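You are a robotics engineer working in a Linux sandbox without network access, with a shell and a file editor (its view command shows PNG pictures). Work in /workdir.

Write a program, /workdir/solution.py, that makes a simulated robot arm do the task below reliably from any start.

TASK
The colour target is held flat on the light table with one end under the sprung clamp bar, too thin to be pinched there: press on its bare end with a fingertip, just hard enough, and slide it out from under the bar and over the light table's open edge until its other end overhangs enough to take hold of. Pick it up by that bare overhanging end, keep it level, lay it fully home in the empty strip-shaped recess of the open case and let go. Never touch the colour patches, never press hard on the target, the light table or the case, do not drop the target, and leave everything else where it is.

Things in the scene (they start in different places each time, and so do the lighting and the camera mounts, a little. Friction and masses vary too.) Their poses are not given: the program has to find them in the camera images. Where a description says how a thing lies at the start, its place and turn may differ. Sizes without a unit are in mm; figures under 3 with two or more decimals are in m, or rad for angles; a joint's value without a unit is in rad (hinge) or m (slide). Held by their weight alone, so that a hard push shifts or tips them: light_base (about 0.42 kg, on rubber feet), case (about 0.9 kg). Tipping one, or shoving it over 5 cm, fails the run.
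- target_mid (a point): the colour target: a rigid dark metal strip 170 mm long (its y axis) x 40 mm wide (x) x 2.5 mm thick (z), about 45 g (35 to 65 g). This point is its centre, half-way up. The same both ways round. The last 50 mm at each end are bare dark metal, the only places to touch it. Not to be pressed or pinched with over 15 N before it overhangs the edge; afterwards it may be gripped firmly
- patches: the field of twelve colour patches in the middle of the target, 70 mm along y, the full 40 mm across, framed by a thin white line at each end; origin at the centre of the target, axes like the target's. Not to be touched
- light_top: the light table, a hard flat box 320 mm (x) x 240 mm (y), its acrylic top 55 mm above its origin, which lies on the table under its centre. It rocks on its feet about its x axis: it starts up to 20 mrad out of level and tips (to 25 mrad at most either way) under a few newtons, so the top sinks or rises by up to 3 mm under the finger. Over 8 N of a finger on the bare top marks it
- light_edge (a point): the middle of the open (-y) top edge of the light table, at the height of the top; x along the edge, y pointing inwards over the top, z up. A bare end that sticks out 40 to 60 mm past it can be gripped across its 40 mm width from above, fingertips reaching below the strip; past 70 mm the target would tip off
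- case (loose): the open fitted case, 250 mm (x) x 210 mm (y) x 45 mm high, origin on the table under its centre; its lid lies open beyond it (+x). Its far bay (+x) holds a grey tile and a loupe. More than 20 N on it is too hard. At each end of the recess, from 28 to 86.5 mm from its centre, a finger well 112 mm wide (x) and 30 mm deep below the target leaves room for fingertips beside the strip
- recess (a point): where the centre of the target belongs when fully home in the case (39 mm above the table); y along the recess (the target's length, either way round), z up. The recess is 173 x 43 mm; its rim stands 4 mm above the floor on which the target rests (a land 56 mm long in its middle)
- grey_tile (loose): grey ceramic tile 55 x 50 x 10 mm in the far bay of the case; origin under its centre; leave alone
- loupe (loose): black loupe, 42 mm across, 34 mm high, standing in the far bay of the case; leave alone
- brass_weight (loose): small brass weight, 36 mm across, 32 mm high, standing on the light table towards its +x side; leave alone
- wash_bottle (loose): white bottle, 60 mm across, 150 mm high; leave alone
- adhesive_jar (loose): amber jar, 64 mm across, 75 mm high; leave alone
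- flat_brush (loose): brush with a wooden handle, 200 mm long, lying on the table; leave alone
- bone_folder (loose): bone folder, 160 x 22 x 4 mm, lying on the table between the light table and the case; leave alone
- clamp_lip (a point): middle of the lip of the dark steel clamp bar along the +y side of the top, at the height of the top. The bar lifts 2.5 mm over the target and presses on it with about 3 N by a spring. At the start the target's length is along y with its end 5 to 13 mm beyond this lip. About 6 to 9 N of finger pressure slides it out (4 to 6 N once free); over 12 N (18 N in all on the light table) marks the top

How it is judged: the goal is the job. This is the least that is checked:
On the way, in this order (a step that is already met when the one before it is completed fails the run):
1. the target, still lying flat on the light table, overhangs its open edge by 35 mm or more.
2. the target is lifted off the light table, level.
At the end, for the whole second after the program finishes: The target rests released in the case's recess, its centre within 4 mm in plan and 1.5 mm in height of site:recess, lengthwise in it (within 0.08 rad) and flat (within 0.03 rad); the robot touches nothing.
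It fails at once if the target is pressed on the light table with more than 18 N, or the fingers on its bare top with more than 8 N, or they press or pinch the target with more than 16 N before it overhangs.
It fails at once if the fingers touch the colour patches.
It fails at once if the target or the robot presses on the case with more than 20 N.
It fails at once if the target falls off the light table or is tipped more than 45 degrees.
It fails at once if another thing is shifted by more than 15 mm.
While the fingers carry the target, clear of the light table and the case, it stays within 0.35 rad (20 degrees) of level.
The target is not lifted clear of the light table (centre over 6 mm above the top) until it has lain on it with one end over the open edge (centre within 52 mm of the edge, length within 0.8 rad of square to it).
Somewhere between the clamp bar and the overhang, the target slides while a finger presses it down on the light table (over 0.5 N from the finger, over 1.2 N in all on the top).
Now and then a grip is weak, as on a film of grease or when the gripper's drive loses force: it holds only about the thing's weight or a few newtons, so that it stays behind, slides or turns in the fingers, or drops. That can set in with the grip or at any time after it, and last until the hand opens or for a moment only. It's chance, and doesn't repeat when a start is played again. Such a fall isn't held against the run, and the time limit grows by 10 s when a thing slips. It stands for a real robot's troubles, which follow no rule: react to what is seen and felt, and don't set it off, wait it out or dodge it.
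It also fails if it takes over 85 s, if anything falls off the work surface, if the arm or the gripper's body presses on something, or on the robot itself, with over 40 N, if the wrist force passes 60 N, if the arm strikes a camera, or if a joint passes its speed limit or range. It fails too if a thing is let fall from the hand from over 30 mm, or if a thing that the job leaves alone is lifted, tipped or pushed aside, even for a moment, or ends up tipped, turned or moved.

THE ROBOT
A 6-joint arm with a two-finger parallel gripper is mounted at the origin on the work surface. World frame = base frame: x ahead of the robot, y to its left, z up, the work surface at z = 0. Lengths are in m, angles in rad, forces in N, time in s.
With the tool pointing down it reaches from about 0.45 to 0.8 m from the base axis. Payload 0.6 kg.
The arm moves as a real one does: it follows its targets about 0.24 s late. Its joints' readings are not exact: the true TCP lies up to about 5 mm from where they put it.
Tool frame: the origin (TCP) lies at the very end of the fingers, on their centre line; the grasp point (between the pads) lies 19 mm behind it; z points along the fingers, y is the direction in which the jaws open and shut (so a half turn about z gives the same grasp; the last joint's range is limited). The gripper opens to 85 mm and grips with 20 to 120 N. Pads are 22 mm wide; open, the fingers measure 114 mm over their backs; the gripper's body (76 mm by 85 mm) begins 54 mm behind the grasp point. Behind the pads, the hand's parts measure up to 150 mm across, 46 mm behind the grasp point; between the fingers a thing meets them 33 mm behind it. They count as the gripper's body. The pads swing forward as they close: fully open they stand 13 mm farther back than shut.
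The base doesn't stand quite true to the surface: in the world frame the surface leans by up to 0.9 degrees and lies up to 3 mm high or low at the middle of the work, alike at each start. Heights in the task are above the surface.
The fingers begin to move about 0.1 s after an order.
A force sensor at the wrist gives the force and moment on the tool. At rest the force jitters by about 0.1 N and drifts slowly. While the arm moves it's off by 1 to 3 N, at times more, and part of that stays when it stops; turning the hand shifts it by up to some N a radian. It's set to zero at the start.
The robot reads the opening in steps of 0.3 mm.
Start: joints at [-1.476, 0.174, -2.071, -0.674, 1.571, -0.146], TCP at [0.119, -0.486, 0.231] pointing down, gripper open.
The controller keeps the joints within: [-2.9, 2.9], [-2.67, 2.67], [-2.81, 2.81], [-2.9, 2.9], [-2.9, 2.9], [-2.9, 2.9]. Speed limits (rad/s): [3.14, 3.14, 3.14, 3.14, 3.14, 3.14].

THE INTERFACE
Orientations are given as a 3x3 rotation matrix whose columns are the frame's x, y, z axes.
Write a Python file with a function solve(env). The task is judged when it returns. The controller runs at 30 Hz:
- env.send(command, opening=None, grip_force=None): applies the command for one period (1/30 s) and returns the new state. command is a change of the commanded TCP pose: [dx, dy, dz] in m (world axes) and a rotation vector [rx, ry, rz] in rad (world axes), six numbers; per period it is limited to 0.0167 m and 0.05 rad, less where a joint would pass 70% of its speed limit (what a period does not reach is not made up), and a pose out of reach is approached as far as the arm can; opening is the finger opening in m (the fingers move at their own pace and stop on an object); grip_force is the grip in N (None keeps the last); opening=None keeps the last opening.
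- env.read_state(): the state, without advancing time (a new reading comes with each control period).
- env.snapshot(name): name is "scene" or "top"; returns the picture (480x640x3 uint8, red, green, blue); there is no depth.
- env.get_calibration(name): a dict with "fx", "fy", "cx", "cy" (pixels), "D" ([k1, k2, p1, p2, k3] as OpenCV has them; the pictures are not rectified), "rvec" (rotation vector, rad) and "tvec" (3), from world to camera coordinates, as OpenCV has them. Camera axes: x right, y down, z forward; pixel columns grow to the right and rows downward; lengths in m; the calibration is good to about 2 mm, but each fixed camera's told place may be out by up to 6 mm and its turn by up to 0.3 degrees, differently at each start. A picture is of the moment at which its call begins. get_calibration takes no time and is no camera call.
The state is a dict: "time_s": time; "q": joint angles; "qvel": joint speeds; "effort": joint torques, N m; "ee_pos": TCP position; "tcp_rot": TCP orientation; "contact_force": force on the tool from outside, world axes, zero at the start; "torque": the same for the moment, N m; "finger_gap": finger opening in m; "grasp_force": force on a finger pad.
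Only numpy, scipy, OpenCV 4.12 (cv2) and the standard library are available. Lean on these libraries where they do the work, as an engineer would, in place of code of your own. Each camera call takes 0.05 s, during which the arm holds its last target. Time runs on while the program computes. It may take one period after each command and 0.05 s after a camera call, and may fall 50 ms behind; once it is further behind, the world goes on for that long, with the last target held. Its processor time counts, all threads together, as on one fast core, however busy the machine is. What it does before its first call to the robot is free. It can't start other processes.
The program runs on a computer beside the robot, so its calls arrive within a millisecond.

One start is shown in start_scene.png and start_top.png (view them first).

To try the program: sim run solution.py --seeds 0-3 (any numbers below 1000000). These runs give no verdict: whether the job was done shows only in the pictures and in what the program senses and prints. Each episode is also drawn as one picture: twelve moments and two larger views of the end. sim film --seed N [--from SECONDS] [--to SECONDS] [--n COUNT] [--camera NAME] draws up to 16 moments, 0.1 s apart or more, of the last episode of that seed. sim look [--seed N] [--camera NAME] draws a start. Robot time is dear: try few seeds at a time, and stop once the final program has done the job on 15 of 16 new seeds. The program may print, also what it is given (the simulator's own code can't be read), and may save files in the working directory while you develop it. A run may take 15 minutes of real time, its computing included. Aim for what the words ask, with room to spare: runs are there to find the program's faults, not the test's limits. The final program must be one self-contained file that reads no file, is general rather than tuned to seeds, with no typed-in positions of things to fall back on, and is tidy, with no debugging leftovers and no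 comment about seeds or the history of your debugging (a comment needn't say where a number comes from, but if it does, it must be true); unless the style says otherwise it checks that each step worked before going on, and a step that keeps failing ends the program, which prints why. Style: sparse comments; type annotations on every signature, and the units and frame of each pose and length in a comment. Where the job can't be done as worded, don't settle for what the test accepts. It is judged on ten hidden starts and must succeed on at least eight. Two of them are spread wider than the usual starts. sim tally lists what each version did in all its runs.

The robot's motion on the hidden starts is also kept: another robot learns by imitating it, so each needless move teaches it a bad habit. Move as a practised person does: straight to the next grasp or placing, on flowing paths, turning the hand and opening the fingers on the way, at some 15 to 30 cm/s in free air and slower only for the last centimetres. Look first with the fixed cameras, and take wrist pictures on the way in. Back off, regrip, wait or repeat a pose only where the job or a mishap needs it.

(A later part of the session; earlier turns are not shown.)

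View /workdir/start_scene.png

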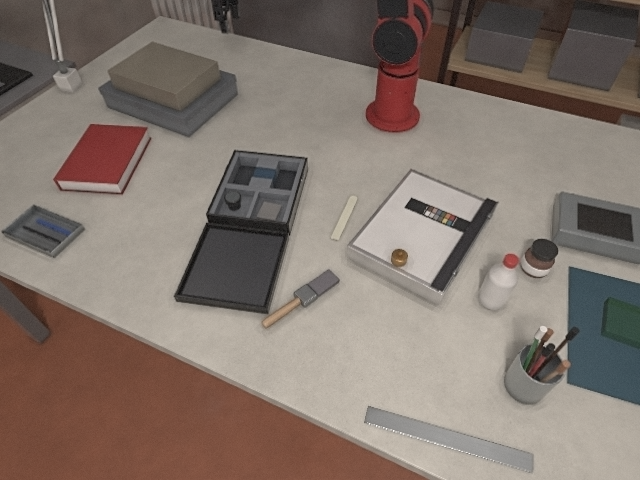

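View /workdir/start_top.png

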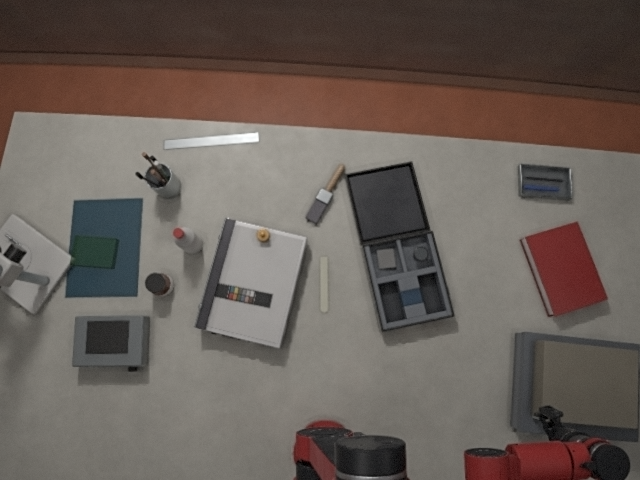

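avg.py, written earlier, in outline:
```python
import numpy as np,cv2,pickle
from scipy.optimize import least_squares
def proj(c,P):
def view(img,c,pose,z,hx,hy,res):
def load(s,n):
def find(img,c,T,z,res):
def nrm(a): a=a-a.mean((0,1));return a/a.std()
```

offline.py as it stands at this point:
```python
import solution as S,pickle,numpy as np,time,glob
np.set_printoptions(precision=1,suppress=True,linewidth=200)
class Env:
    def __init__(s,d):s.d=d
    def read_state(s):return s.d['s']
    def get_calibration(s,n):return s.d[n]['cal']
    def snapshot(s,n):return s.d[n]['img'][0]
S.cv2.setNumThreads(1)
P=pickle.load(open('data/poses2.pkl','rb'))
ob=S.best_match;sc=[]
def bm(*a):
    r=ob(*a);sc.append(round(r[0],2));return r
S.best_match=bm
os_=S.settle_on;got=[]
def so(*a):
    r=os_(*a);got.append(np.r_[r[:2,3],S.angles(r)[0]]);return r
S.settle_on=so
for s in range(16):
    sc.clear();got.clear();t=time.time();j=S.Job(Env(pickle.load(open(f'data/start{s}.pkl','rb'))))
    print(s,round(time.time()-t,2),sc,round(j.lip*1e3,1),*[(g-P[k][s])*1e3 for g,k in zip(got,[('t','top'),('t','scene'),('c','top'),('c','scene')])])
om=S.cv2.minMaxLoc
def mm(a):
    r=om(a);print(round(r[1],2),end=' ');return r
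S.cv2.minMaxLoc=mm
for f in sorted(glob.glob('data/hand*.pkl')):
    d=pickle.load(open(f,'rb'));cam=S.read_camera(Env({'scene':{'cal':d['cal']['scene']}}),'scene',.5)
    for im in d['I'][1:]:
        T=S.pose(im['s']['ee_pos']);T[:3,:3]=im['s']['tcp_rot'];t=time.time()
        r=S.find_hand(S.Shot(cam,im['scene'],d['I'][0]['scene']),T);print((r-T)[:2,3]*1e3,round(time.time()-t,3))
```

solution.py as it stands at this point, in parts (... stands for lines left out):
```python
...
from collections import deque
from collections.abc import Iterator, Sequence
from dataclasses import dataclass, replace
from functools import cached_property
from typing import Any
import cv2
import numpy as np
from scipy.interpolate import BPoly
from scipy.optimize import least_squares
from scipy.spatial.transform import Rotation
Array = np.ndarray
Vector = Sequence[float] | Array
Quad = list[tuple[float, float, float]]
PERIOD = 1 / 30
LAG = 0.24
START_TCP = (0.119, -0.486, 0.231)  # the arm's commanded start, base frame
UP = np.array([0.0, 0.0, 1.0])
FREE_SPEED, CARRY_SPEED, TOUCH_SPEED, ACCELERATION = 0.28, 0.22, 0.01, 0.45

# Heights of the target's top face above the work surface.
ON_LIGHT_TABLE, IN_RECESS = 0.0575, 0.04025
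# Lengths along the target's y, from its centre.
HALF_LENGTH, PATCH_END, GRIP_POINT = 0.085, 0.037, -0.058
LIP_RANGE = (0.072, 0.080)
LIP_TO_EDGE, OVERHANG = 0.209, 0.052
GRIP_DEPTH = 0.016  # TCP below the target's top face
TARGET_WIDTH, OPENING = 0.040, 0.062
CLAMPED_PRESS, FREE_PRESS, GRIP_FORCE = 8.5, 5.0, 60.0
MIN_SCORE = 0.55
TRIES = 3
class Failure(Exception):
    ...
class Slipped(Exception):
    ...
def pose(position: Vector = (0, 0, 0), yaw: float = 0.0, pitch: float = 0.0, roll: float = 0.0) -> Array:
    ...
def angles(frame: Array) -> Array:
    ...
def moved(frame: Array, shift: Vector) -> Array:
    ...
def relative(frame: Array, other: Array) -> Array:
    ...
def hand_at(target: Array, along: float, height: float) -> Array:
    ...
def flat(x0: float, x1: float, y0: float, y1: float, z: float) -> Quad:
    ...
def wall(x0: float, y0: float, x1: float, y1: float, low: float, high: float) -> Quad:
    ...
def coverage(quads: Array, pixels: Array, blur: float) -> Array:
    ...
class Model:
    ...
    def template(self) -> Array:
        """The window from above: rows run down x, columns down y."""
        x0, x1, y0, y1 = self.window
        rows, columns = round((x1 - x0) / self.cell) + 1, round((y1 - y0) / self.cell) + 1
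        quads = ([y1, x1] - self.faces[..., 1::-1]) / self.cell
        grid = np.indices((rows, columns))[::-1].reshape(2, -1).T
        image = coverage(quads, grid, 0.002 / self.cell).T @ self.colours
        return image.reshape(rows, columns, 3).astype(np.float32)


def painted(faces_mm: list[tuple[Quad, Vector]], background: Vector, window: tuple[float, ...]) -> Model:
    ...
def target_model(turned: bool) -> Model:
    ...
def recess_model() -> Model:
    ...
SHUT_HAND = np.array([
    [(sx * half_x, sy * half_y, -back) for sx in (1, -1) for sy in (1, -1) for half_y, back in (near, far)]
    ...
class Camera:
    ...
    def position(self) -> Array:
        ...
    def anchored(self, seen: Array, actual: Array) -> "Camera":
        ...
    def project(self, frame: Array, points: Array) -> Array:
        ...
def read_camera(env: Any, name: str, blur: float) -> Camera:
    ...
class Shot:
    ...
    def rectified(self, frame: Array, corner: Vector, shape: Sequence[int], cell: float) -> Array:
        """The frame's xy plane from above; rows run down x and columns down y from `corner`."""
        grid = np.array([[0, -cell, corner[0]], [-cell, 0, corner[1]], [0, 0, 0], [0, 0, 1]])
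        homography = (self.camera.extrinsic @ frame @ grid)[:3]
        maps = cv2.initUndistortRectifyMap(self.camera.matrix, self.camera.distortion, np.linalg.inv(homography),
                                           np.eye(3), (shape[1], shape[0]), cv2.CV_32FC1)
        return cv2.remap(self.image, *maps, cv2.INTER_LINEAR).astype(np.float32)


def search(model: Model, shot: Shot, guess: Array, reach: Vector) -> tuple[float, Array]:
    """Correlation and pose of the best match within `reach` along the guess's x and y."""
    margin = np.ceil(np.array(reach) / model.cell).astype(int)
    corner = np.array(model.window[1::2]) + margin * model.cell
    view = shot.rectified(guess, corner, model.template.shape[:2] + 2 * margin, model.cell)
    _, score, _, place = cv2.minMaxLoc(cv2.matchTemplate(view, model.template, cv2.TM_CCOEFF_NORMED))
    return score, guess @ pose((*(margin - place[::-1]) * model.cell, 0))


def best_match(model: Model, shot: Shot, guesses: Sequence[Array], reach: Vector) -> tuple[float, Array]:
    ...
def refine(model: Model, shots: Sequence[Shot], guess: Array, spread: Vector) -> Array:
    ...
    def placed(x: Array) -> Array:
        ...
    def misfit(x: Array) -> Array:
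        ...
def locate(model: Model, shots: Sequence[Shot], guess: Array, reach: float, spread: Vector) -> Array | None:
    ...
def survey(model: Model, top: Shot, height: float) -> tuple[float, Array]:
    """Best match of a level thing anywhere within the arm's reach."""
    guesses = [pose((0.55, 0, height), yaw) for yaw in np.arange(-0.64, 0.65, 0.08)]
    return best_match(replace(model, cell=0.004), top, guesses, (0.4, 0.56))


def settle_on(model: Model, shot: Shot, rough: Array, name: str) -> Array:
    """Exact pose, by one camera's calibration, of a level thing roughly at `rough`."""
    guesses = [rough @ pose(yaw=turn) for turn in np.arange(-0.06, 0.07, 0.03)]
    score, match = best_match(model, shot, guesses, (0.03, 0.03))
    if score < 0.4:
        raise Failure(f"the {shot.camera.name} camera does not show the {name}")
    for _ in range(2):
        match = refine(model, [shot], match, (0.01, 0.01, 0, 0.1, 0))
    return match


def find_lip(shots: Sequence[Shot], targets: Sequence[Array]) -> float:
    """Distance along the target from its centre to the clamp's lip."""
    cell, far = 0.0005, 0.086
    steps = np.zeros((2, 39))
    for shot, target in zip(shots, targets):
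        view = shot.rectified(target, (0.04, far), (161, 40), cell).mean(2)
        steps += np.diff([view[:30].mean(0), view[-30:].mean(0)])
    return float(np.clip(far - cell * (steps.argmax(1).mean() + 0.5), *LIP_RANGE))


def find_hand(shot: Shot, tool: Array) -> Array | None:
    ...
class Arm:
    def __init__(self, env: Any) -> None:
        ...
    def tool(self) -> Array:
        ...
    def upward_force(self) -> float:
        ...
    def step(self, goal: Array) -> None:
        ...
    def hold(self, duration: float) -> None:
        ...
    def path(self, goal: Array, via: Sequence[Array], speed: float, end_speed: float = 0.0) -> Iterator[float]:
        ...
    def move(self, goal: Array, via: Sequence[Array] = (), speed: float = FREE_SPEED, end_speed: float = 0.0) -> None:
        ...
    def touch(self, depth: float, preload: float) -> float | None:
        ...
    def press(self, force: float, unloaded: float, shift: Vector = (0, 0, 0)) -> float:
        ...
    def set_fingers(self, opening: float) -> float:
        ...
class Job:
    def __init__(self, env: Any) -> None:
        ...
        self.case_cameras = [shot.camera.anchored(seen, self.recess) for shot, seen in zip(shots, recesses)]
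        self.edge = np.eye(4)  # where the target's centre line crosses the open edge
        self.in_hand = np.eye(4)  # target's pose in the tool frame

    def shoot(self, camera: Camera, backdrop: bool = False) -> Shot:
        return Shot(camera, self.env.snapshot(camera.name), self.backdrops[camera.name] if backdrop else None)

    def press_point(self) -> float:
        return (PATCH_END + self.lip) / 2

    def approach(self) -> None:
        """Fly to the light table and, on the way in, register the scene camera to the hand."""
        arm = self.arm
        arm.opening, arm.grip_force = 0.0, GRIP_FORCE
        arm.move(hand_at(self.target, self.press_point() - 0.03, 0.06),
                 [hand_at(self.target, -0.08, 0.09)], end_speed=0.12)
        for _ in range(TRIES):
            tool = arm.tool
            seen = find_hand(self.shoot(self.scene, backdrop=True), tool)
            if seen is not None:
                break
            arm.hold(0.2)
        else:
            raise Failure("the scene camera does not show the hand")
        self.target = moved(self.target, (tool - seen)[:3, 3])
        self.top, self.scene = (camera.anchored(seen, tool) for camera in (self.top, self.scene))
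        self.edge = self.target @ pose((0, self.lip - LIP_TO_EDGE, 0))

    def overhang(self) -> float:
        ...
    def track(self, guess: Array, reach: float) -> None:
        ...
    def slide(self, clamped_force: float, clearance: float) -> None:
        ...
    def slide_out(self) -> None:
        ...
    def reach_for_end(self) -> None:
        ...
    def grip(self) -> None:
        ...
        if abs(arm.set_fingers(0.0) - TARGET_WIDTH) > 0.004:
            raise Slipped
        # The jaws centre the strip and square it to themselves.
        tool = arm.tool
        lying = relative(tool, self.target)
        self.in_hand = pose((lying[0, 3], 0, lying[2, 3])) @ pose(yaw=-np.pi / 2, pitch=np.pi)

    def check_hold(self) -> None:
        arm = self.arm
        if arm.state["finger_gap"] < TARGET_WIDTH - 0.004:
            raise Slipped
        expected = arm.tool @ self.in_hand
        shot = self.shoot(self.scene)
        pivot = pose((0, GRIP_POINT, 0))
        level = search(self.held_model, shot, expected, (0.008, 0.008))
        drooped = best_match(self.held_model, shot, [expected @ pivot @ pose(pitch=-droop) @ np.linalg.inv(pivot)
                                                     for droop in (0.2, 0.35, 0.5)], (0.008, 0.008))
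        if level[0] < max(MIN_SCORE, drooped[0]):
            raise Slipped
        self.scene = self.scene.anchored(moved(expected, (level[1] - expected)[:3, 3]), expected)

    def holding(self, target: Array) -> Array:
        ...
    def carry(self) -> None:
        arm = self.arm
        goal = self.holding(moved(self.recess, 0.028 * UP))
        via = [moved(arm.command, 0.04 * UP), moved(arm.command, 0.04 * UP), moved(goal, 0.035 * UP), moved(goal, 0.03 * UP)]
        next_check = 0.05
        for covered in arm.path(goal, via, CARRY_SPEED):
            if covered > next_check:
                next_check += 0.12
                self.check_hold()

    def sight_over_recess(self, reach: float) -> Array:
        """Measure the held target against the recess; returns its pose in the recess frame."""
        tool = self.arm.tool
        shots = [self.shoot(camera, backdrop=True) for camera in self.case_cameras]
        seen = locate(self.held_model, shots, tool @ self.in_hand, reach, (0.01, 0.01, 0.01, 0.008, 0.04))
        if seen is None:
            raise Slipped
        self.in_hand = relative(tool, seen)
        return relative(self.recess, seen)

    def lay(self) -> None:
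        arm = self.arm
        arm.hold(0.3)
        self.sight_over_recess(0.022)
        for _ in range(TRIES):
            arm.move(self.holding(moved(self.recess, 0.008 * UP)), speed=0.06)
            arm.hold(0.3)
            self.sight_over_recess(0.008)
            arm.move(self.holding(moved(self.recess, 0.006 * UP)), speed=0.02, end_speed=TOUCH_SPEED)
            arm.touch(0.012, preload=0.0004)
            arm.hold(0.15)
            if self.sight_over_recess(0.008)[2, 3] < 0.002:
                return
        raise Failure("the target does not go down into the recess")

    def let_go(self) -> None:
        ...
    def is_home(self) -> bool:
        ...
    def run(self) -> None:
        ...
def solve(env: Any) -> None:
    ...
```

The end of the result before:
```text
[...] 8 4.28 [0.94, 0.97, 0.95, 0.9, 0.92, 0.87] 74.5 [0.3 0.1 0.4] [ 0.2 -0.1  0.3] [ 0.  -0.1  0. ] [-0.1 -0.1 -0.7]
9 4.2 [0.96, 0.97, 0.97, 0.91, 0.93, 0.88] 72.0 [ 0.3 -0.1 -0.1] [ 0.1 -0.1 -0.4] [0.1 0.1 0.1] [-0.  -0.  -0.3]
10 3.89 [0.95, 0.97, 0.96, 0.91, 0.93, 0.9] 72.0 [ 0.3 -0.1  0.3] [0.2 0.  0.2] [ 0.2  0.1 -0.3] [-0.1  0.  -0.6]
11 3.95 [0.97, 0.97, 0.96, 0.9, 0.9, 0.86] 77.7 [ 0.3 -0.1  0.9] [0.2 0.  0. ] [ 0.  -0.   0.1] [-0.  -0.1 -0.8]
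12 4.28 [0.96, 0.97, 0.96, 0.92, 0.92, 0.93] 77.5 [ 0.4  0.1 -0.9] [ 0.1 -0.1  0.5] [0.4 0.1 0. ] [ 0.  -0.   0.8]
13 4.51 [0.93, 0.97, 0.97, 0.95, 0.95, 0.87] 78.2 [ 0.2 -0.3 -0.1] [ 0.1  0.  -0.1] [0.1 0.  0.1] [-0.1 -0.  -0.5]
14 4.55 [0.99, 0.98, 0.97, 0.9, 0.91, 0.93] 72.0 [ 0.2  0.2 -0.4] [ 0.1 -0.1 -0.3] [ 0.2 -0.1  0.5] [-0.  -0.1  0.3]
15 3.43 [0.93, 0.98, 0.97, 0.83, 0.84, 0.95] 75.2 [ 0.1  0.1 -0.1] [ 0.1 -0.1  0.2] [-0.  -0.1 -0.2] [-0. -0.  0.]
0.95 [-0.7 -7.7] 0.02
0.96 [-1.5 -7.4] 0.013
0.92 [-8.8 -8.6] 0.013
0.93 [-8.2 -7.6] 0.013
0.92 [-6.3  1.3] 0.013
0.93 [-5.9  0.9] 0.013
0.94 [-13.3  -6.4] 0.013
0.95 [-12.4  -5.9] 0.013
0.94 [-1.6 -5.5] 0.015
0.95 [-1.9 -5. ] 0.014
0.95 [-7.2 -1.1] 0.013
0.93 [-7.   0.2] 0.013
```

```bash
cd /workdir; sed -i 's/for s in range(16)/for s in range(int(__import__("os").environ.get("N",16)))/' offline.py; N=3 OPENBLAS_NUM_THREADS=1 python3 -m cProfile -s tottime offline.py | sed -n '1,3p;16,40p'
```

```text
0 3.42 [0.98, 0.98, 0.95, 0.93, 0.93, 0.86] 72.0 [ 0.2 -0.1  0.8] [ 0.1  0.  -0.2] [0.2 0.  0.1] [-0.1  0.1 -0.6]
1 3.29 [0.95, 0.98, 0.96, 0.89, 0.92, 0.9] 74.8 [ 0.2 -0.1  0.2] [ 0.1 -0.1  0.4] [ 0.2  0.1 -0.2] [-0.1  0.  -0.6]
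2 3.14 [0.94, 0.97, 0.96, 0.92, 0.93, 0.88] 75.5 [ 0.2 -0.2  0.2] [0.1 0.  0.1] [0.2 0.  0.6] [-0.  -0.  -0.1]
         712435 function calls (695252 primitive calls) in 11.009 seconds

   Ordered by: internal time

   ncalls  tottime  percall  cumtime  percall filename:lineno(function)
      180    7.991    0.044    7.991    0.044 {matchTemplate}
      403    0.624    0.002    0.925    0.002 solution.py:90(coverage)
      388    0.185    0.000    1.385    0.004 solution.py:241(misfit)
      472    0.168    0.000    0.168    0.000 {projectPoints}
      409    0.127    0.000    0.155    0.000 _function_base_impl.py:1391(diff)
      174    0.103    0.001    0.103    0.001 {remap}
      403    0.085    0.000    0.085    0.000 {method 'cumsum' of 'numpy.ndarray' objects}
    95/92    0.084    0.001    0.092    0.001 {built-in method _imp.create_dynamic}
      511    0.082    0.000    0.082    0.000 {built-in method marshal.loads}
      823    0.066    0.000    0.093    0.000 solution.py:52(pose)
      174    0.053    0.000    0.053    0.000 {initUndistortRectifyMap}
       10    0.039    0.004    0.039    0.004 {built-in method _pickle.load}
      788    0.033    0.000    0.058    0.000 _linalg.py:382(solve)
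     2184    0.033    0.000    0.033    0.000 {method 'astype' of 'numpy.ndarray' objects}
      168    0.030    0.000    8.209    0.049 solution.py:209(search)
      424    0.030    0.000    0.037    0.000 _index_tricks_impl.py:344(__getitem__)
       48    0.028    0.001    0.028    0.001 {method 'nonzero' of 'numpy.ndarray' objects}
     1013    0.028    0.000    0.028    0.000 {method 'read' of '_io.BufferedReader' objects}
       40    0.028    0.001    0.028    0.001 {built-in method builtins.compile}
    95/78    0.024    0.000    0.087    0.001 {built-in method _imp.exec_dynamic}
```

```bash
cd /workdir; python3 - <<'E'
s=open('solution.py').read()
s=s.replace('''"""The window from above: rows run down x, columns down y."""''','''"""The window's brightness from above: rows run down x, columns down y."""''')
s=s.replace('''.T @ self.colours
        return image.reshape(rows, columns, 3)''','''.T @ self.colours.mean(1)
        return image.reshape(rows, columns)''')
s=s.replace('''"""The frame's xy plane from above;''','''"""Brightness of the frame's xy plane from above;''')
s=s.replace("return cv2.remap(self.image, *maps, cv2.INTER_LINEAR).astype(np.float32)","return cv2.remap(self.image, *maps, cv2.INTER_LINEAR) @ np.full(3, 1 / 3, np.float32)")
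s=s.replace("(161, 40), cell).mean(2)","(161, 40), cell)")
s=s.replace("model.template.shape[:2] +","model.template.shape +")
s=s.replace("replace(model, cell=0.004)","replace(model, cell=0.005)")
s=s.replace('''    for _ in range(2):
        match = refine(model, [shot], match, (0.01, 0.01, 0, 0.1, 0))
    return match''','''    return refine(model, [shot], match, (0.01, 0.01, 0, 0.1, 0))''')
open('solution.py','w').write(s)
E
OPENBLAS_NUM_THREADS=1 python3 offline.py | head -16
cat > margin.py <<'E'
import solution as S,pickle,numpy as np,cv2
from dataclasses import replace
class Env:
    def __init__(s,d):s.d=d
    def get_calibration(s,n):return s.d[n]['cal']
om=cv2.matchTemplate;M=[]
def mt(*a):
    r=om(*a);m=r.copy();_,v,_,l=cv2.minMaxLoc(m);cv2.circle(m,l,12,-1,-1);M.append((v,m.max()));return r
cv2.matchTemplate=mt
for s in range(16):
    d=pickle.load(open(f'data/start{s}.pkl','rb'));sh=S.Shot(S.read_camera(Env(d),'top',.7),d['top']['img'][0]);o=[]
    for m,h in((S.target_model(False),.0575),(S.recess_model(),.04)):
        M.clear();S.survey(m,sh,h);o+=np.max(M,0).round(2).tolist()
    print(s,np.round(o,2))
E
python3 margin.py
```

```text
0 0.75 [0.88, 0.97, 0.97, 0.91, 0.93, 0.86] 72.0 [ 0.2 -0.1  0.8] [ 0.1  0.  -0.1] [0.2 0.1 0.2] [-0.1  0.  -0.9]
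1 0.66 [0.93, 0.97, 0.96, 0.9, 0.92, 0.9] 74.8 [ 0.2 -0.1  0.3] [ 0.1 -0.1  0.2] [ 0.2  0.1 -0.1] [-0.1 -0.  -1.2]
2 0.65 [0.95, 0.97, 0.97, 0.91, 0.93, 0.88] 75.8 [ 0.2 -0.2  0.2] [0.1 0.  0.1] [0.2 0.  0.6] [-0.  -0.  -0.1]
3 0.63 [0.95, 0.97, 0.97, 0.9, 0.93, 0.88] 76.2 [ 0.3 -0.1 -0. ] [ 0.  -0.   0.1] [0.2 0.1 0.4] [-0.  -0.  -0.1]
4 0.74 [0.9, 0.98, 0.84, 0.89, 0.93, 0.94] 77.0 [0.4 0.1 0.3] [ 0.2 -0.1 -0.2] [ 0.1 -0.  -0.5] [-0.1 -0.   0.6]
5 0.6 [0.97, 0.98, 0.97, 0.9, 0.93, 0.86] 72.0 [ 0.1 -0.1  0.5] [0.1 0.  0.1] [ 0.   0.  -0.2] [-0.1  0.1 -0.4]
6 0.6 [0.98, 0.98, 0.91, 0.92, 0.95, 0.94] 72.5 [ 0.3 -0.2  0.2] [ 0.2  0.1 -0.3] [ 0.5  0.2 -1.8] [-0.  -0.   0.1]
7 0.62 [0.93, 0.98, 0.96, 0.93, 0.94, 0.9] 72.0 [ 0.4 -0.  -1. ] [ 0.  -0.1 -0.2] [0.2 0.  0.1] [-0.  -0.   0.9]
8 0.72 [0.91, 0.98, 0.96, 0.92, 0.92, 0.87] 74.2 [0.3 0.1 0.5] [ 0.2 -0.1  0.3] [ 0.  -0.1  0. ] [-0.2 -0.1 -0.7]
9 0.7 [0.95, 0.97, 0.96, 0.91, 0.94, 0.88] 72.0 [ 0.3 -0.1 -0.1] [ 0.1 -0.1 -0.4] [ 0.1 -0.1  0. ] [-0.  -0.  -0.4]
10 0.62 [0.97, 0.97, 0.96, 0.88, 0.93, 0.9] 72.0 [ 0.3 -0.1  0.3] [0.2 0.  0.1] [ 0.2  0.1 -0.4] [-0.1  0.  -0.5]
11 0.63 [0.89, 0.97, 0.95, 0.89, 0.9, 0.86] 77.7 [ 0.3 -0.1  1.3] [0.2 0.  0. ] [ 0.  -0.   0.2] [-0.2 -0.1 -0.8]
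12 0.69 [0.89, 0.97, 0.96, 0.93, 0.93, 0.92] 77.5 [ 0.4  0.1 -0.5] [ 0.1 -0.1  0.5] [ 0.4  0.1 -0.1] [ 0.  -0.   0.9]
13 0.57 [0.93, 0.97, 0.98, 0.95, 0.95, 0.87] 78.2 [ 0.2 -0.3 -0.2] [ 0.1  0.  -0.1] [0.1 0.1 0.1] [-0.1 -0.  -0.5]
14 0.71 [0.98, 0.98, 0.98, 0.89, 0.91, 0.93] 72.0 [ 0.2  0.2 -0.2] [ 0.1 -0.1 -0.2] [ 0.2 -0.   0.6] [-0.  -0.1  0.5]
15 0.75 [0.92, 0.98, 0.98, 0.83, 0.84, 0.95] 75.2 [ 0.2  0.1 -0.2] [ 0.1 -0.1  0.1] [ 0.  -0.  -0.2] [-0.  -0.  -0.2]
0 [0.88 0.57 0.91 0.58]
1 [0.93 0.63 0.9  0.57]
2 [0.95 0.57 0.91 0.55]
3 [0.95 0.7  0.9  0.47]
4 [0.9  0.62 0.89 0.51]
5 [0.97 0.67 0.9  0.52]
6 [0.98 0.71 0.92 0.48]
7 [0.93 0.64 0.93 0.55]
8 [0.91 0.7  0.92 0.55]
9 [0.95 0.68 0.91 0.5 ]
10 [0.97 0.6  0.88 0.51]
11 [0.89 0.61 0.89 0.53]
12 [0.89 0.72 0.93 0.55]
13 [0.93 0.63 0.95 0.46]
14 [0.98 0.72 0.89 0.57]
15 [0.92 0.65 0.83 0.49]
```

```bash
cd /workdir; sed -i 's/LIP_RANGE = (0.072, 0.080)/LIP_RANGE = (0.069, 0.081)/' solution.py
cat > devtail.py <<'E'

# ---- dev logging
import pickle as _pk, time as _tm, os as _os
np.set_printoptions(precision=1,suppress=True,linewidth=200)
_solve=solve
class _Env:
    def __init__(s,e): s.e=e;s.L=[];s.I=[];s.tag='';s.hook=None
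    def read_state(s): return s.e.read_state()
    def get_calibration(s,n): return s.e.get_calibration(n)
    def snapshot(s,n):
        st=s.e.read_state();i=s.e.snapshot(n);s.I.append(dict(n=n,s=st,img=i,tag=s.tag));return i
    def send(s,c,**k):
        if s.hook: k=s.hook(s,k)
        st=s.e.send(c,**k);s.L.append(dict(st,c=np.array(c),tag=s.tag));return st
def _f(T): return 'None' if T is None else f"{T[:3,3]*1e3} {angles(T)*1e3}"
_HOOK=None
def solve(env):
    E=_Env(env);E.hook=_HOOK;sc=[];G=globals()
    def say(*a): print(f"{env.read_state()['time_s']:.2f}",*a)
    o_s=search
    def s2(*a):
        r=o_s(*a);sc.append(round(r[0],2));return r
    G['search']=s2
    def wrap(name):
        o=getattr(Job,name)
        def w(j,*a,**k):
            old=E.tag;E.tag=name;sc.clear()
            try: r=o(j,*a,**k)
            except Exception as x: say(name,'RAISED',repr(x),sc[-8:]);raise
            finally: E.tag=old
            if name=='sight_over_recess': say(name,_f(r),sc,'hand',j.in_hand[:3,3]*1e3)
            elif name=='track': say(name,'slip',relative(a[0],j.target)[:2,3]*1e3,'yaw',round(angles(relative(j.edge,j.target))[0]*1e3),'over',round(j.overhang()*1e3,1),sc)
            elif name=='check_hold': say(name,sc)
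            elif name in('approach','__init__'): say(name,_f(j.target),'lip',round(j.lip*1e3,1),'recess',_f(j.recess))
            elif name=='grip': say(name,j.arm.state['finger_gap'],round(j.arm.state['grasp_force'],1),j.in_hand[:3,3]*1e3)
            elif name in('find_again','is_home'): say(name,r,_f(j.target),'rel',_f(relative(j.recess,j.target)),sc[-4:])
            else: say(name,'done')
            return r
        setattr(Job,name,w)
    for n in list(vars(Job)):
        if callable(getattr(Job,n)) and n not in('shoot','press_point','overhang','holding','run','look','surface_height') and (n=='__init__' or n[0]!='_'): wrap(n)
    ot=Arm.touch
    def t2(a,*x,**k):
        z=a.tool[2,3];r=ot(a,*x,**k);say('touch',r and round(r,2),'z',round(z*1e3,1),'->',round(a.tool[2,3]*1e3,1));return r
    Arm.touch=t2
    try: _solve(E)
    finally:
        key=f"{abs(env.get_calibration('top')['tvec'][0]):.6f}"[2:];print('log',key)
        for tg in('slide','lay'):
            F=np.array([l['contact_force'] for l in E.L if l['tag']==tg])
            if len(F):print(tg,'Fz range',F[:,2].min().round(1),F[:,2].max().round(1))
        _pk.dump(dict(L=E.L,I=E.I,cal={n:env.get_calibration(n) for n in('top','scene')}),open(f'data/run{key}.pkl','wb'))
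E
cat > dev.sh <<'E'
cat solution.py devtail.py $2 > dev.py; sim run dev.py --seeds $1
E
bash dev.sh 0-1
```

```text
seed 0: stopped at 12.50 s: the program stopped with an error, or used up its computing time (12.5 s, 0.15 s of it while the program computed)
  peaks (forces smoothed over 0.04 s; joint_speed as a share of its limit): {'wrist_N': 9.64, 'joint_speed': 0.21}
  printed:
    Traceback (most recent call last):
      File "/workdir/dev.py", line 674, in solve
        try: _solve(E)
             ~~~~~~^^^
      File "/workdir/dev.py", line 624, in solve
        Job(env).run()
        ~~~~~~~~~~~~^^
      File "/workdir/dev.py", line 614, in run
        self.carry()
        ~~~~~~~~~~^^
      File "/workdir/dev.py", line 656, in w
        try: r=o(j,*a,**k)
               ~^^^^^^^^^^
      File "/workdir/dev.py", line 568, in carry
        self.check_hold()
        ~~~~~~~~~~~~~~~^^
      File "/workdir/dev.py", line 656, in w
        try: r=o(j,*a,**k)
               ~^^^^^^^^^^
      File "/workdir/dev.py", line 553, in check_hold
        raise Slipped
    program.Slipped
    0.25 __init__ [602.3 120.   57.5] [-146.    0.    0.] lip 71.0 recess [ 423.9 -368.5   40.2] [22.8  0.   0. ]
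    3.87 approach [615.7 127.8  57.5] [-146.    0.    0.] lip 71.0 recess [ 423.9 -368.5   40.2] [22.8  0.   0. ]
    6.03 touch -0.29 z 85.5 -> 61.8
    7.32 track slip [0.6 0.3] yaw -41 over -49.7 [0.75]
    7.57 track slip [0.7 0.3] yaw -37 over -45.1 [0.76]
    8.15 track slip [0.8 0.3] yaw -38 over -32.9 [0.75]
    8.97 track slip [0.2 0.3] yaw -32 over 2.2 [0.76]
    10.15 track slip [1.5 2.3] yaw 3 over 49.3 [0.78]
    10.15 slide done
    10.15 slide_out done
    11.58 reach_for_end done
    11.98 grip 0.037504 59.1 [-57.6   0.  -14.3]
    12.50 check_hold RAISED Slipped() [0.36, 0.54, 0.34, 0.12]
    12.50 carry RAISED Slipped() [0.36, 0.54, 0.34, 0.12]
    log 053859
    slide Fz range -1.9 9.5
seed 1: ran (20.47 s, 0.41 s of it while the program computed)
  peaks (forces smoothed over 0.04 s; joint_speed as a share of its limit): {'wrist_N': 9.09, 'joint_speed': 0.18}
  printed:
    0.46 __init__ [654.  181.   57.5] [124.9   0.    0. ] lip 74.8 recess [ 500.5 -348.7   40.2] [-55.   0.   0.]
    4.47 approach [654.7 188.8  57.5] [124.9   0.    0. ] lip 74.8 recess [ 500.5 -348.7   40.2] [-55.   0.   0.]
    6.91 touch 0.24 z 86.3 -> 59.1
    7.72 track slip [0.9 0.8] yaw -15 over -46.9 [0.85]
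    8.01 track slip [0.9 0.8] yaw -17 over -41.4 [0.84]
    8.49 track slip [1.3 0.9] yaw -10 over -29.3 [0.88]
    9.24 track slip [1.5 1. ] yaw -10 over 4.7 [0.87]
    10.36 track slip [3.1 1.9] yaw 11 over 48.7 [0.88]
    10.36 slide done
    10.36 slide_out done
    11.79 reach_for_end done
    12.19 grip 0.037504 58.8 [-57.5   0.  -14.4]
    12.71 check_hold [0.76, 0.66, 0.53, 0.24]
    13.32 check_hold [0.76, 0.38, 0.23, 0.3]
    13.91 check_hold [0.72, 0.23, -0.01, -0.09]
    14.49 check_hold [0.69, 0.2, -0.08, -0.27]
    15.22 carry done
    15.62 sight_over_recess [-8.9 -3.9 21.1] [35.9 15.2 -0.3] [0.64, 0.67] hand [-52.6   9.5  -6.1]
    16.39 sight_over_recess [-0.9 -0.4  8.4] [23.9 -4.8  0.1] [0.66, 0.71] hand [-52.1   9.6  -5.7]
    17.49 touch -0.34 z 43.4 -> 34.6
    17.73 sight_over_recess [ 0.2 -0.2  0.6] [12.6 19.  -1.9] [0.7, 0.71] hand [-52.    9.7  -7.1]
    17.73 lay done
    19.02 let_go done
    19.12 is_home True [671.3  92.3  60.9] [136.   0.   0.] rel [146.3 449.7  20.7] [191.   0.   0.] [0.7, 0.76]
    The target is home.
    log 076563
    slide Fz range -1.0 9.5
    lay Fz range -1.5 3.5
seed 0 drawn, picture: /workdir/pics/film_25_0.png
seed 1 drawn, picture: /workdir/pics/film_25_1.png
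2 run
```

```bash
cd /workdir; cat > v.py <<'E'
import sys,pickle,numpy as np,cv2
from avg import proj
T=[]
for a in sys.argv[1:]:
    k,sl=a.split('/');d=pickle.load(open(f'data/run{k}.pkl','rb'))
    for im in eval(f"d['I'][{sl}]"):
        uv=proj(d['cal'][im['n']],im['s']['ee_pos']+[0,.03,-.01]).round()+.5
        t=cv2.resize(cv2.getRectSubPix(im['img'],(110,80),tuple(map(float,uv))),None,fx=4,fy=4,interpolation=cv2.INTER_CUBIC)
        cv2.putText(t,f"{k} {im['tag'][:10]} {im['s']['time_s']:.1f}",(5,20),0,.6,(255,255,0),2);T.append(t)
while len(T)%4:T.append(T[0]*0)
cv2.imwrite('z_top.png',np.vstack([np.hstack(T[i:i+4]) for i in range(0,len(T),4)])[...,::-1])
E
python3 v.py 053859/-3: 076563/-13:
```

View /workdir/z_top.png

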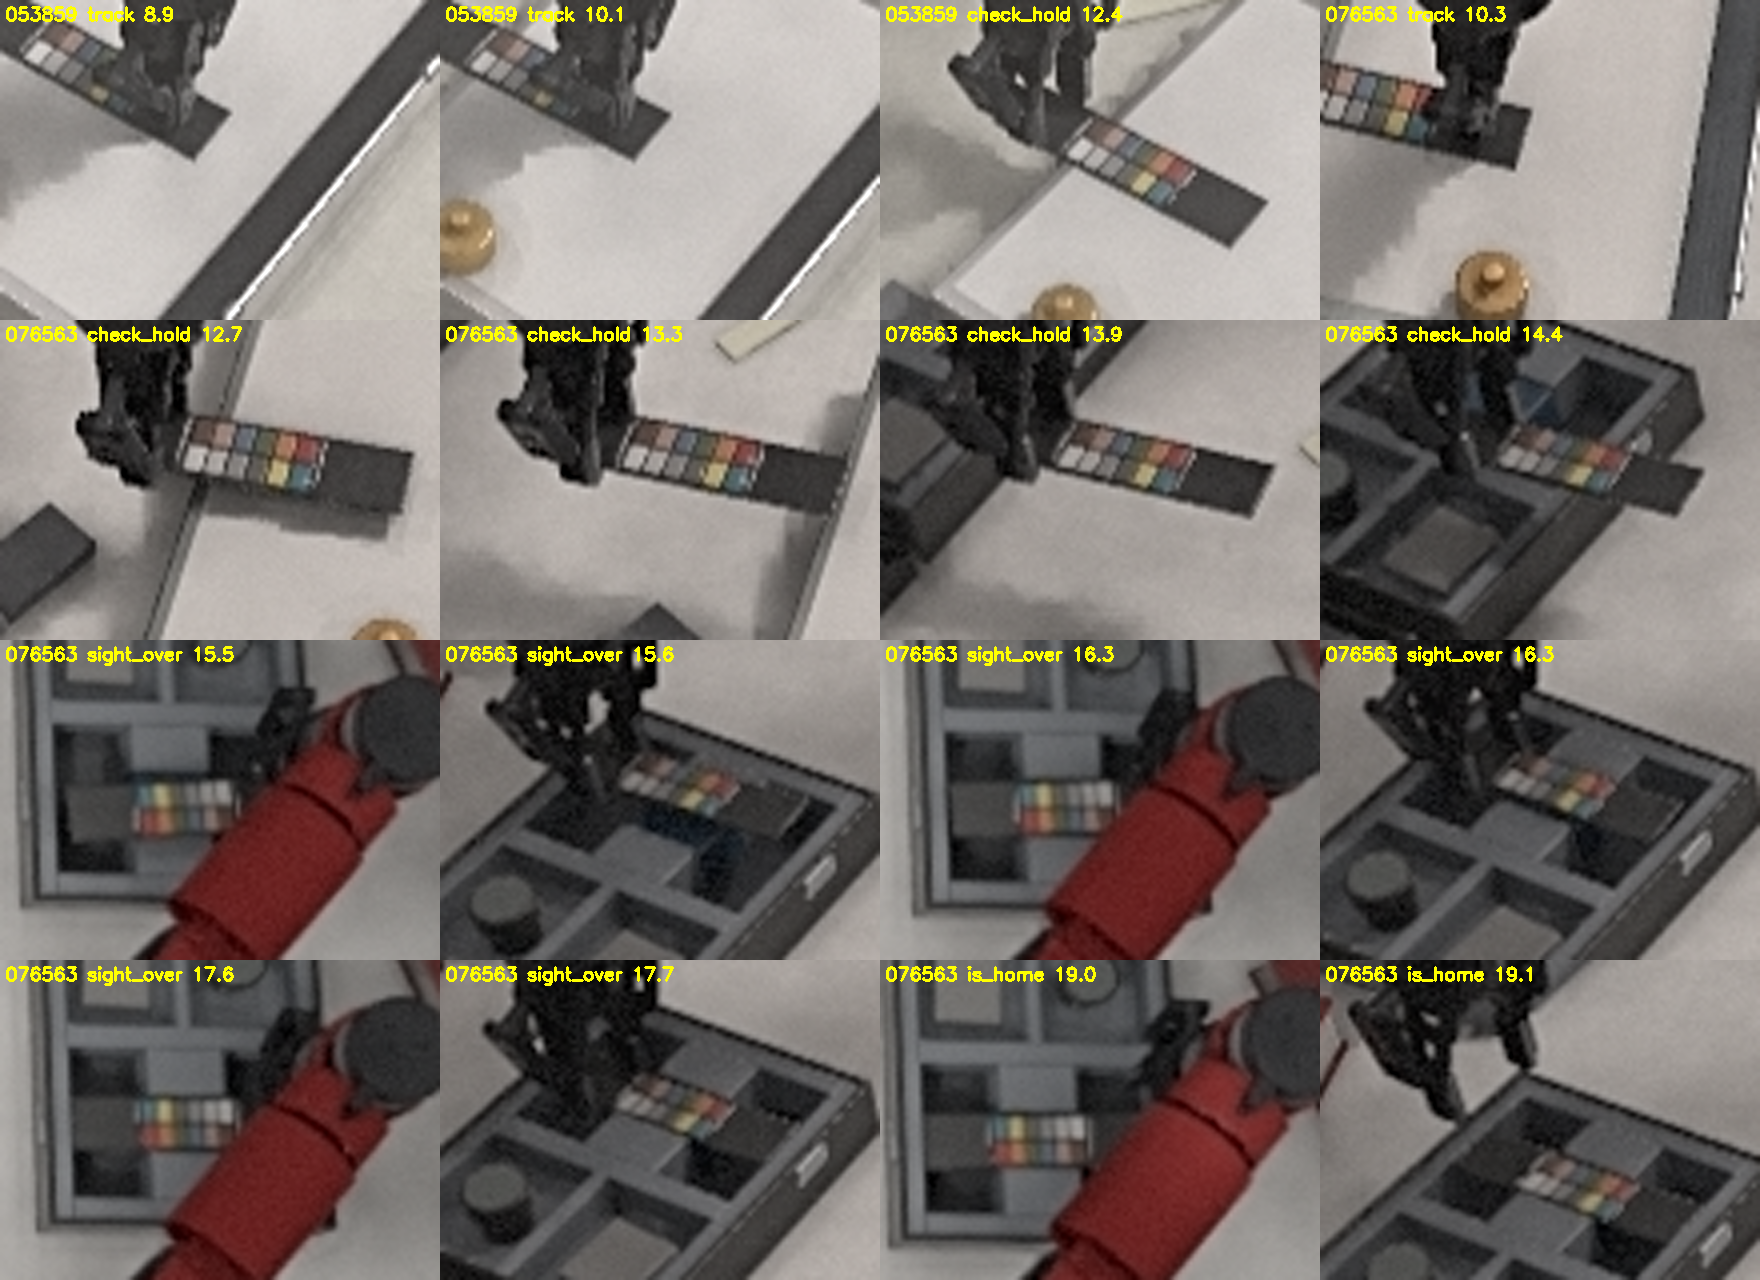

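```bash
cd /workdir; cat > ov.py <<'E'
import solution as S,pickle,numpy as np,cv2,sys
from dataclasses import replace
np.set_printoptions(precision=1,suppress=True,linewidth=200)
T=[]
for k in sys.argv[1:]:
    d=pickle.load(open(f'data/run{k}.pkl','rb'))
    class Env:
        def get_calibration(s,n):return d['cal'][n]
    cam=S.read_camera(Env(),'scene',.55);I=[i for i in d['I'] if i['n']=='scene']
    def tool(im):
        t=S.pose(im['s']['ee_pos']);t[:3,:3]=im['s']['tcp_rot'];return t
    t=tool(I[1]);seen=S.find_hand(S.Shot(cam,I[1]['img'],I[0]['img']),t);cam=cam.anchored(seen,t)
    for im in(I[1],I[2],I[6],I[7]):
        t=tool(im);c=cam.project(t,np.zeros((1,3)))[0].round()
        v=cv2.resize(cv2.getRectSubPix(im['img'],(55,55),tuple(c)),None,fx=8,fy=8,interpolation=cv2.INTER_CUBIC);v=(255*(v/255.)**.6).astype('u1')
        for so in cam.project(t,S.SHUT_HAND)[:1]:cv2.polylines(v,[cv2.convexHull(((so-c+27.5)*8).astype('i4'))],True,(0,255,0))
        T.append(v)
    for l in d['L']:
        if l['tag'] in('grip','carry') and l['time_s']<13:print(round(l['time_s'],2),l['ee_pos']*1e3,l['contact_force'],l['torque']*100,round(l['finger_gap']*1e3,1),round(l['grasp_force'],1))
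cv2.imwrite('z_top.png',np.vstack([np.hstack(T[i:i+4]) for i in range(0,len(T),4)])[...,::-1])
E
python3 ov.py 053859 076563; sim film --seed 0 --from 11.5 --to 12.5 --n 6
```

View /workdir/z_top.png

```text
11.62 [594.6 -29.4  50. ] [ 2.  -1.4 -0.5] [-2.1 -9.   0.1] 62.1 0.0
11.65 [594.7 -29.5  49. ] [ 2.7 -1.   0.2] [-2.5 -9.   0.2] 62.1 0.0
11.68 [594.8 -29.6  48.4] [ 2.7 -1.5  0.2] [-2.3 -8.8  0.8] 62.1 0.0
11.72 [595.  -29.7  47.9] [ 2.8 -1.4 -0.3] [ -1.6 -10.4   0.9] 58.6 0.0
11.75 [595.1 -29.7  47.6] [ 3.  -1.7 -0.3] [-2.1 -9.   0.1] 53.6 0.0
11.78 [595.1 -29.8  47.3] [ 3.  -1.3 -0.1] [-0.6 -4.   0.2] 48.9 0.2
11.82 [595.1 -29.8  47.1] [ 2.8 -1.3 -0.6] [-1.6 -9.6  0. ] 44.0 0.0
11.85 [595.2 -29.9  47. ] [ 2.5 -1.6  0.8] [-3.6 -8.6 -3.2] 39.0 30.0
11.88 [595.4 -30.   47.1] [ 2.3 -1.4  0.9] [ 0.8 -2.7  0.9] 37.5 59.3
11.92 [595.6 -30.   47.2] [ 3.2 -1.1  1.5] [ 1.1 -3.7  0.4] 37.5 59.2
11.95 [595.6 -30.   47.1] [ 3.2 -1.1  1.7] [ 2.2 -7.2 -0.3] 37.5 59.1
11.98 [595.7 -30.   47.1] [ 2.9 -0.9  2.4] [4.4 0.1 1.4] 37.5 59.1
12.02 [595.7 -30.   47.1] [ 2.6 -1.   2.4] [5.1 2.9 1.5] 37.5 59.1
12.05 [595.6 -30.   46.9] [ 2.8 -0.7  0.9] [  3.4 -12.8  -0.7] 37.2 60.4
12.08 [595.5 -30.   46.7] [ 3.3 -0.6  1.8] [  7.  -20.5   0.3] 37.2 62.0
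12.12 [595.3 -30.   46.6] [ 3.4 -1.1  0.4] [ -3.6 -15.4   0.1] 38.4 26.0
12.15 [595.  -30.1  46.3] [ 3.6 -1.2 -0.1] [ -3.8 -13.5   0.7] 39.6 7.3
12.18 [594.5 -30.   45.9] [ 3.2 -1.  -0.4] [ -2.5 -12.8  -0.3] 39.8 2.4
12.22 [593.9 -30.   45.9] [ 2.5 -1.1 -0.9] [-1.8 -9.6  0.4] 39.8 1.9
12.25 [593.4 -29.9  46.4] [ 2.4 -0.1 -1.2] [ 0.  -7.2  0. ] 39.8 1.7
12.28 [593.3 -30.   47.8] [ 2.3 -0.4 -1.6] [-0.3 -7.8  0.3] 39.8 1.5
12.32 [593.5 -30.3  49.9] [ 2.8 -0.1 -1.4] [ 2.4 -7.9  0.7] 39.8 1.5
12.35 [593.8 -30.9  52.5] [ 3.2  0.3 -1. ] [ 3.5 -8.4  0.4] 39.8 1.4
12.38 [594.1 -32.   55.2] [ 2.   0.2 -0.9] [ 2.1 -7.9 -0.6] 39.8 1.2
12.42 [594.2 -33.8  58. ] [ 1.3  1.2 -0.4] [ 4.2 -7.2  0.5] 39.8 0.0
12.45 [594.1 -36.2  60.6] [1.1 0.1 0.9] [ 4.1 -9.8 -0.1] 36.9 0.0
11.82 [678.5  36.4  49.6] [-0.2 -0.  -0.1] [ 1.1  0.  -0.3] 62.1 0.0
11.86 [678.6  36.3  48.6] [-0.7 -0.3  0.4] [ 0.8 -0.1 -0.5] 62.1 0.0
11.89 [678.8  36.1  47.9] [-0.2  0.2  0.3] [ 1.2 -0.  -0. ] 62.1 0.0
11.93 [678.9  36.   47.4] [ 0.  -0.2  0.2] [ 1.4 -1.1 -0. ] 58.6 0.0
11.96 [679.   35.9  47.1] [ 0.1 -0.3  0.4] [1.4 0.  0.2] 53.6 0.0
11.99 [679.1  35.8  46.8] [ 0.3 -0.7  0.1] [ 2.1 -0.4 -0.5] 48.9 0.0
12.03 [679.1  35.7  46.6] [ 0.2 -0.4  0.1] [ 1.9  1.7 -0.3] 44.0 0.1
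12.06 [679.2  35.5  46.5] [-0.3 -0.5  1.5] [-2.3  5.4 -1.6] 39.0 34.5
12.09 [679.5  35.5  46.7] [ 0.2 -0.2  0.9] [3.1 4.5 0.7] 37.8 58.9
12.12 [679.6  35.5  46.8] [ 0.  -0.2  1.5] [ 6.   5.7 -0.7] 37.5 58.8
12.16 [679.6  35.4  46.7] [0.1 0.  1.9] [3.6 1.4 0.4] 37.5 58.7
12.19 [679.6  35.4  46.6] [-0.   0.1  1.9] [ 3.2 -2.4 -1.5] 37.5 58.8
12.22 [679.6  35.3  46.5] [0.1 0.1 2.2] [ 6.5 -4.2 -1.4] 37.5 58.8
12.26 [679.6  35.3  46.4] [0.1 0.3 2. ] [ 4.1 -4.7 -1.7] 37.5 58.8
12.29 [679.6  35.2  46.2] [ 0.3 -0.1  2.2] [ 2.7 -5.2 -1.2] 37.5 58.8
12.32 [679.5  35.2  46.2] [ 0.3 -0.1  1.7] [ 4.3 -4.4 -1.9] 37.5 58.8
12.36 [679.5  35.2  46.2] [0.1 0.2 1.7] [ 5.9 -1.4 -1.9] 37.5 58.8
12.39 [679.4  35.2  46.2] [ 0.7 -0.4  1.6] [ 3.5 -7.9 -2. ] 37.5 58.8
12.43 [679.   35.2  46.2] [-0.1 -0.3  1.1] [ 4.1 -5.7 -2.5] 37.5 58.9
12.46 [678.3  35.1  46.4] [-0.5  0.1  0.1] [ 2.4 -0.9 -1.4] 37.5 59.0
12.49 [677.6  35.   47.1] [-1.   0.2 -0.3] [ 0.   0.9 -0.2] 37.5 59.0
12.53 [677.3  34.8  48.6] [-1.   0.4 -0.5] [ 1.5  2.5 -0.2] 37.5 59.0
12.56 [677.5  34.2  50.9] [ 0.1  0.5 -0.5] [ 2.1  1.1 -0.4] 37.5 59.0
12.59 [677.9  33.1  53.9] [ 0.4  1.9 -0.5] [ 5.1 -0.5 -0.3] 37.5 59.0
12.62 [678.5  31.3  57.1] [-0.2  0.7  0. ] [ 6.  -0.7 -0.3] 37.5 59.0
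12.66 [678.9  28.8  60.2] [-0.3  0.4  1.2] [ 4.6 -1.8 -0.8] 37.5 59.0
12.74 [679.   19.4  66.4] [-1.4 -0.8  1.5] [ 3.8 -0.1 -0.8] 37.5 59.0
12.78 [678.7  14.8  68.1] [-0.8 -0.9  1.1] [-2.3  0.3 -0.2] 37.5 59.0
12.81 [678.5  10.3  69.6] [-0.2 -0.1 -0.1] [-4.  -1.6  0.1] 37.5 59.0
12.84 [678.    6.2  70.7] [0.2 0.5 0.4] [-1.1 -1.2 -1. ] 37.5 59.0
12.88 [677.5   2.1  71.7] [ 0.3  0.3 -0.7] [ 3.9 -1.2 -0.8] 37.5 59.0
12.91 [677.   -2.6  72.6] [ 0.9  0.8 -0.1] [ 5.8 -0.1  0.3] 37.5 59.0
12.94 [676.4  -8.1  73.6] [1.  1.6 0.6] [ 4.3 -0.6 -0.7] 37.5 59.0
12.97 [675.8 -14.3  74.5] [0.4 0.4 1.1] [ 2.1 -1.1 -0.4] 37.5 59.0
picture: /workdir/pics/part_0_0.png
```

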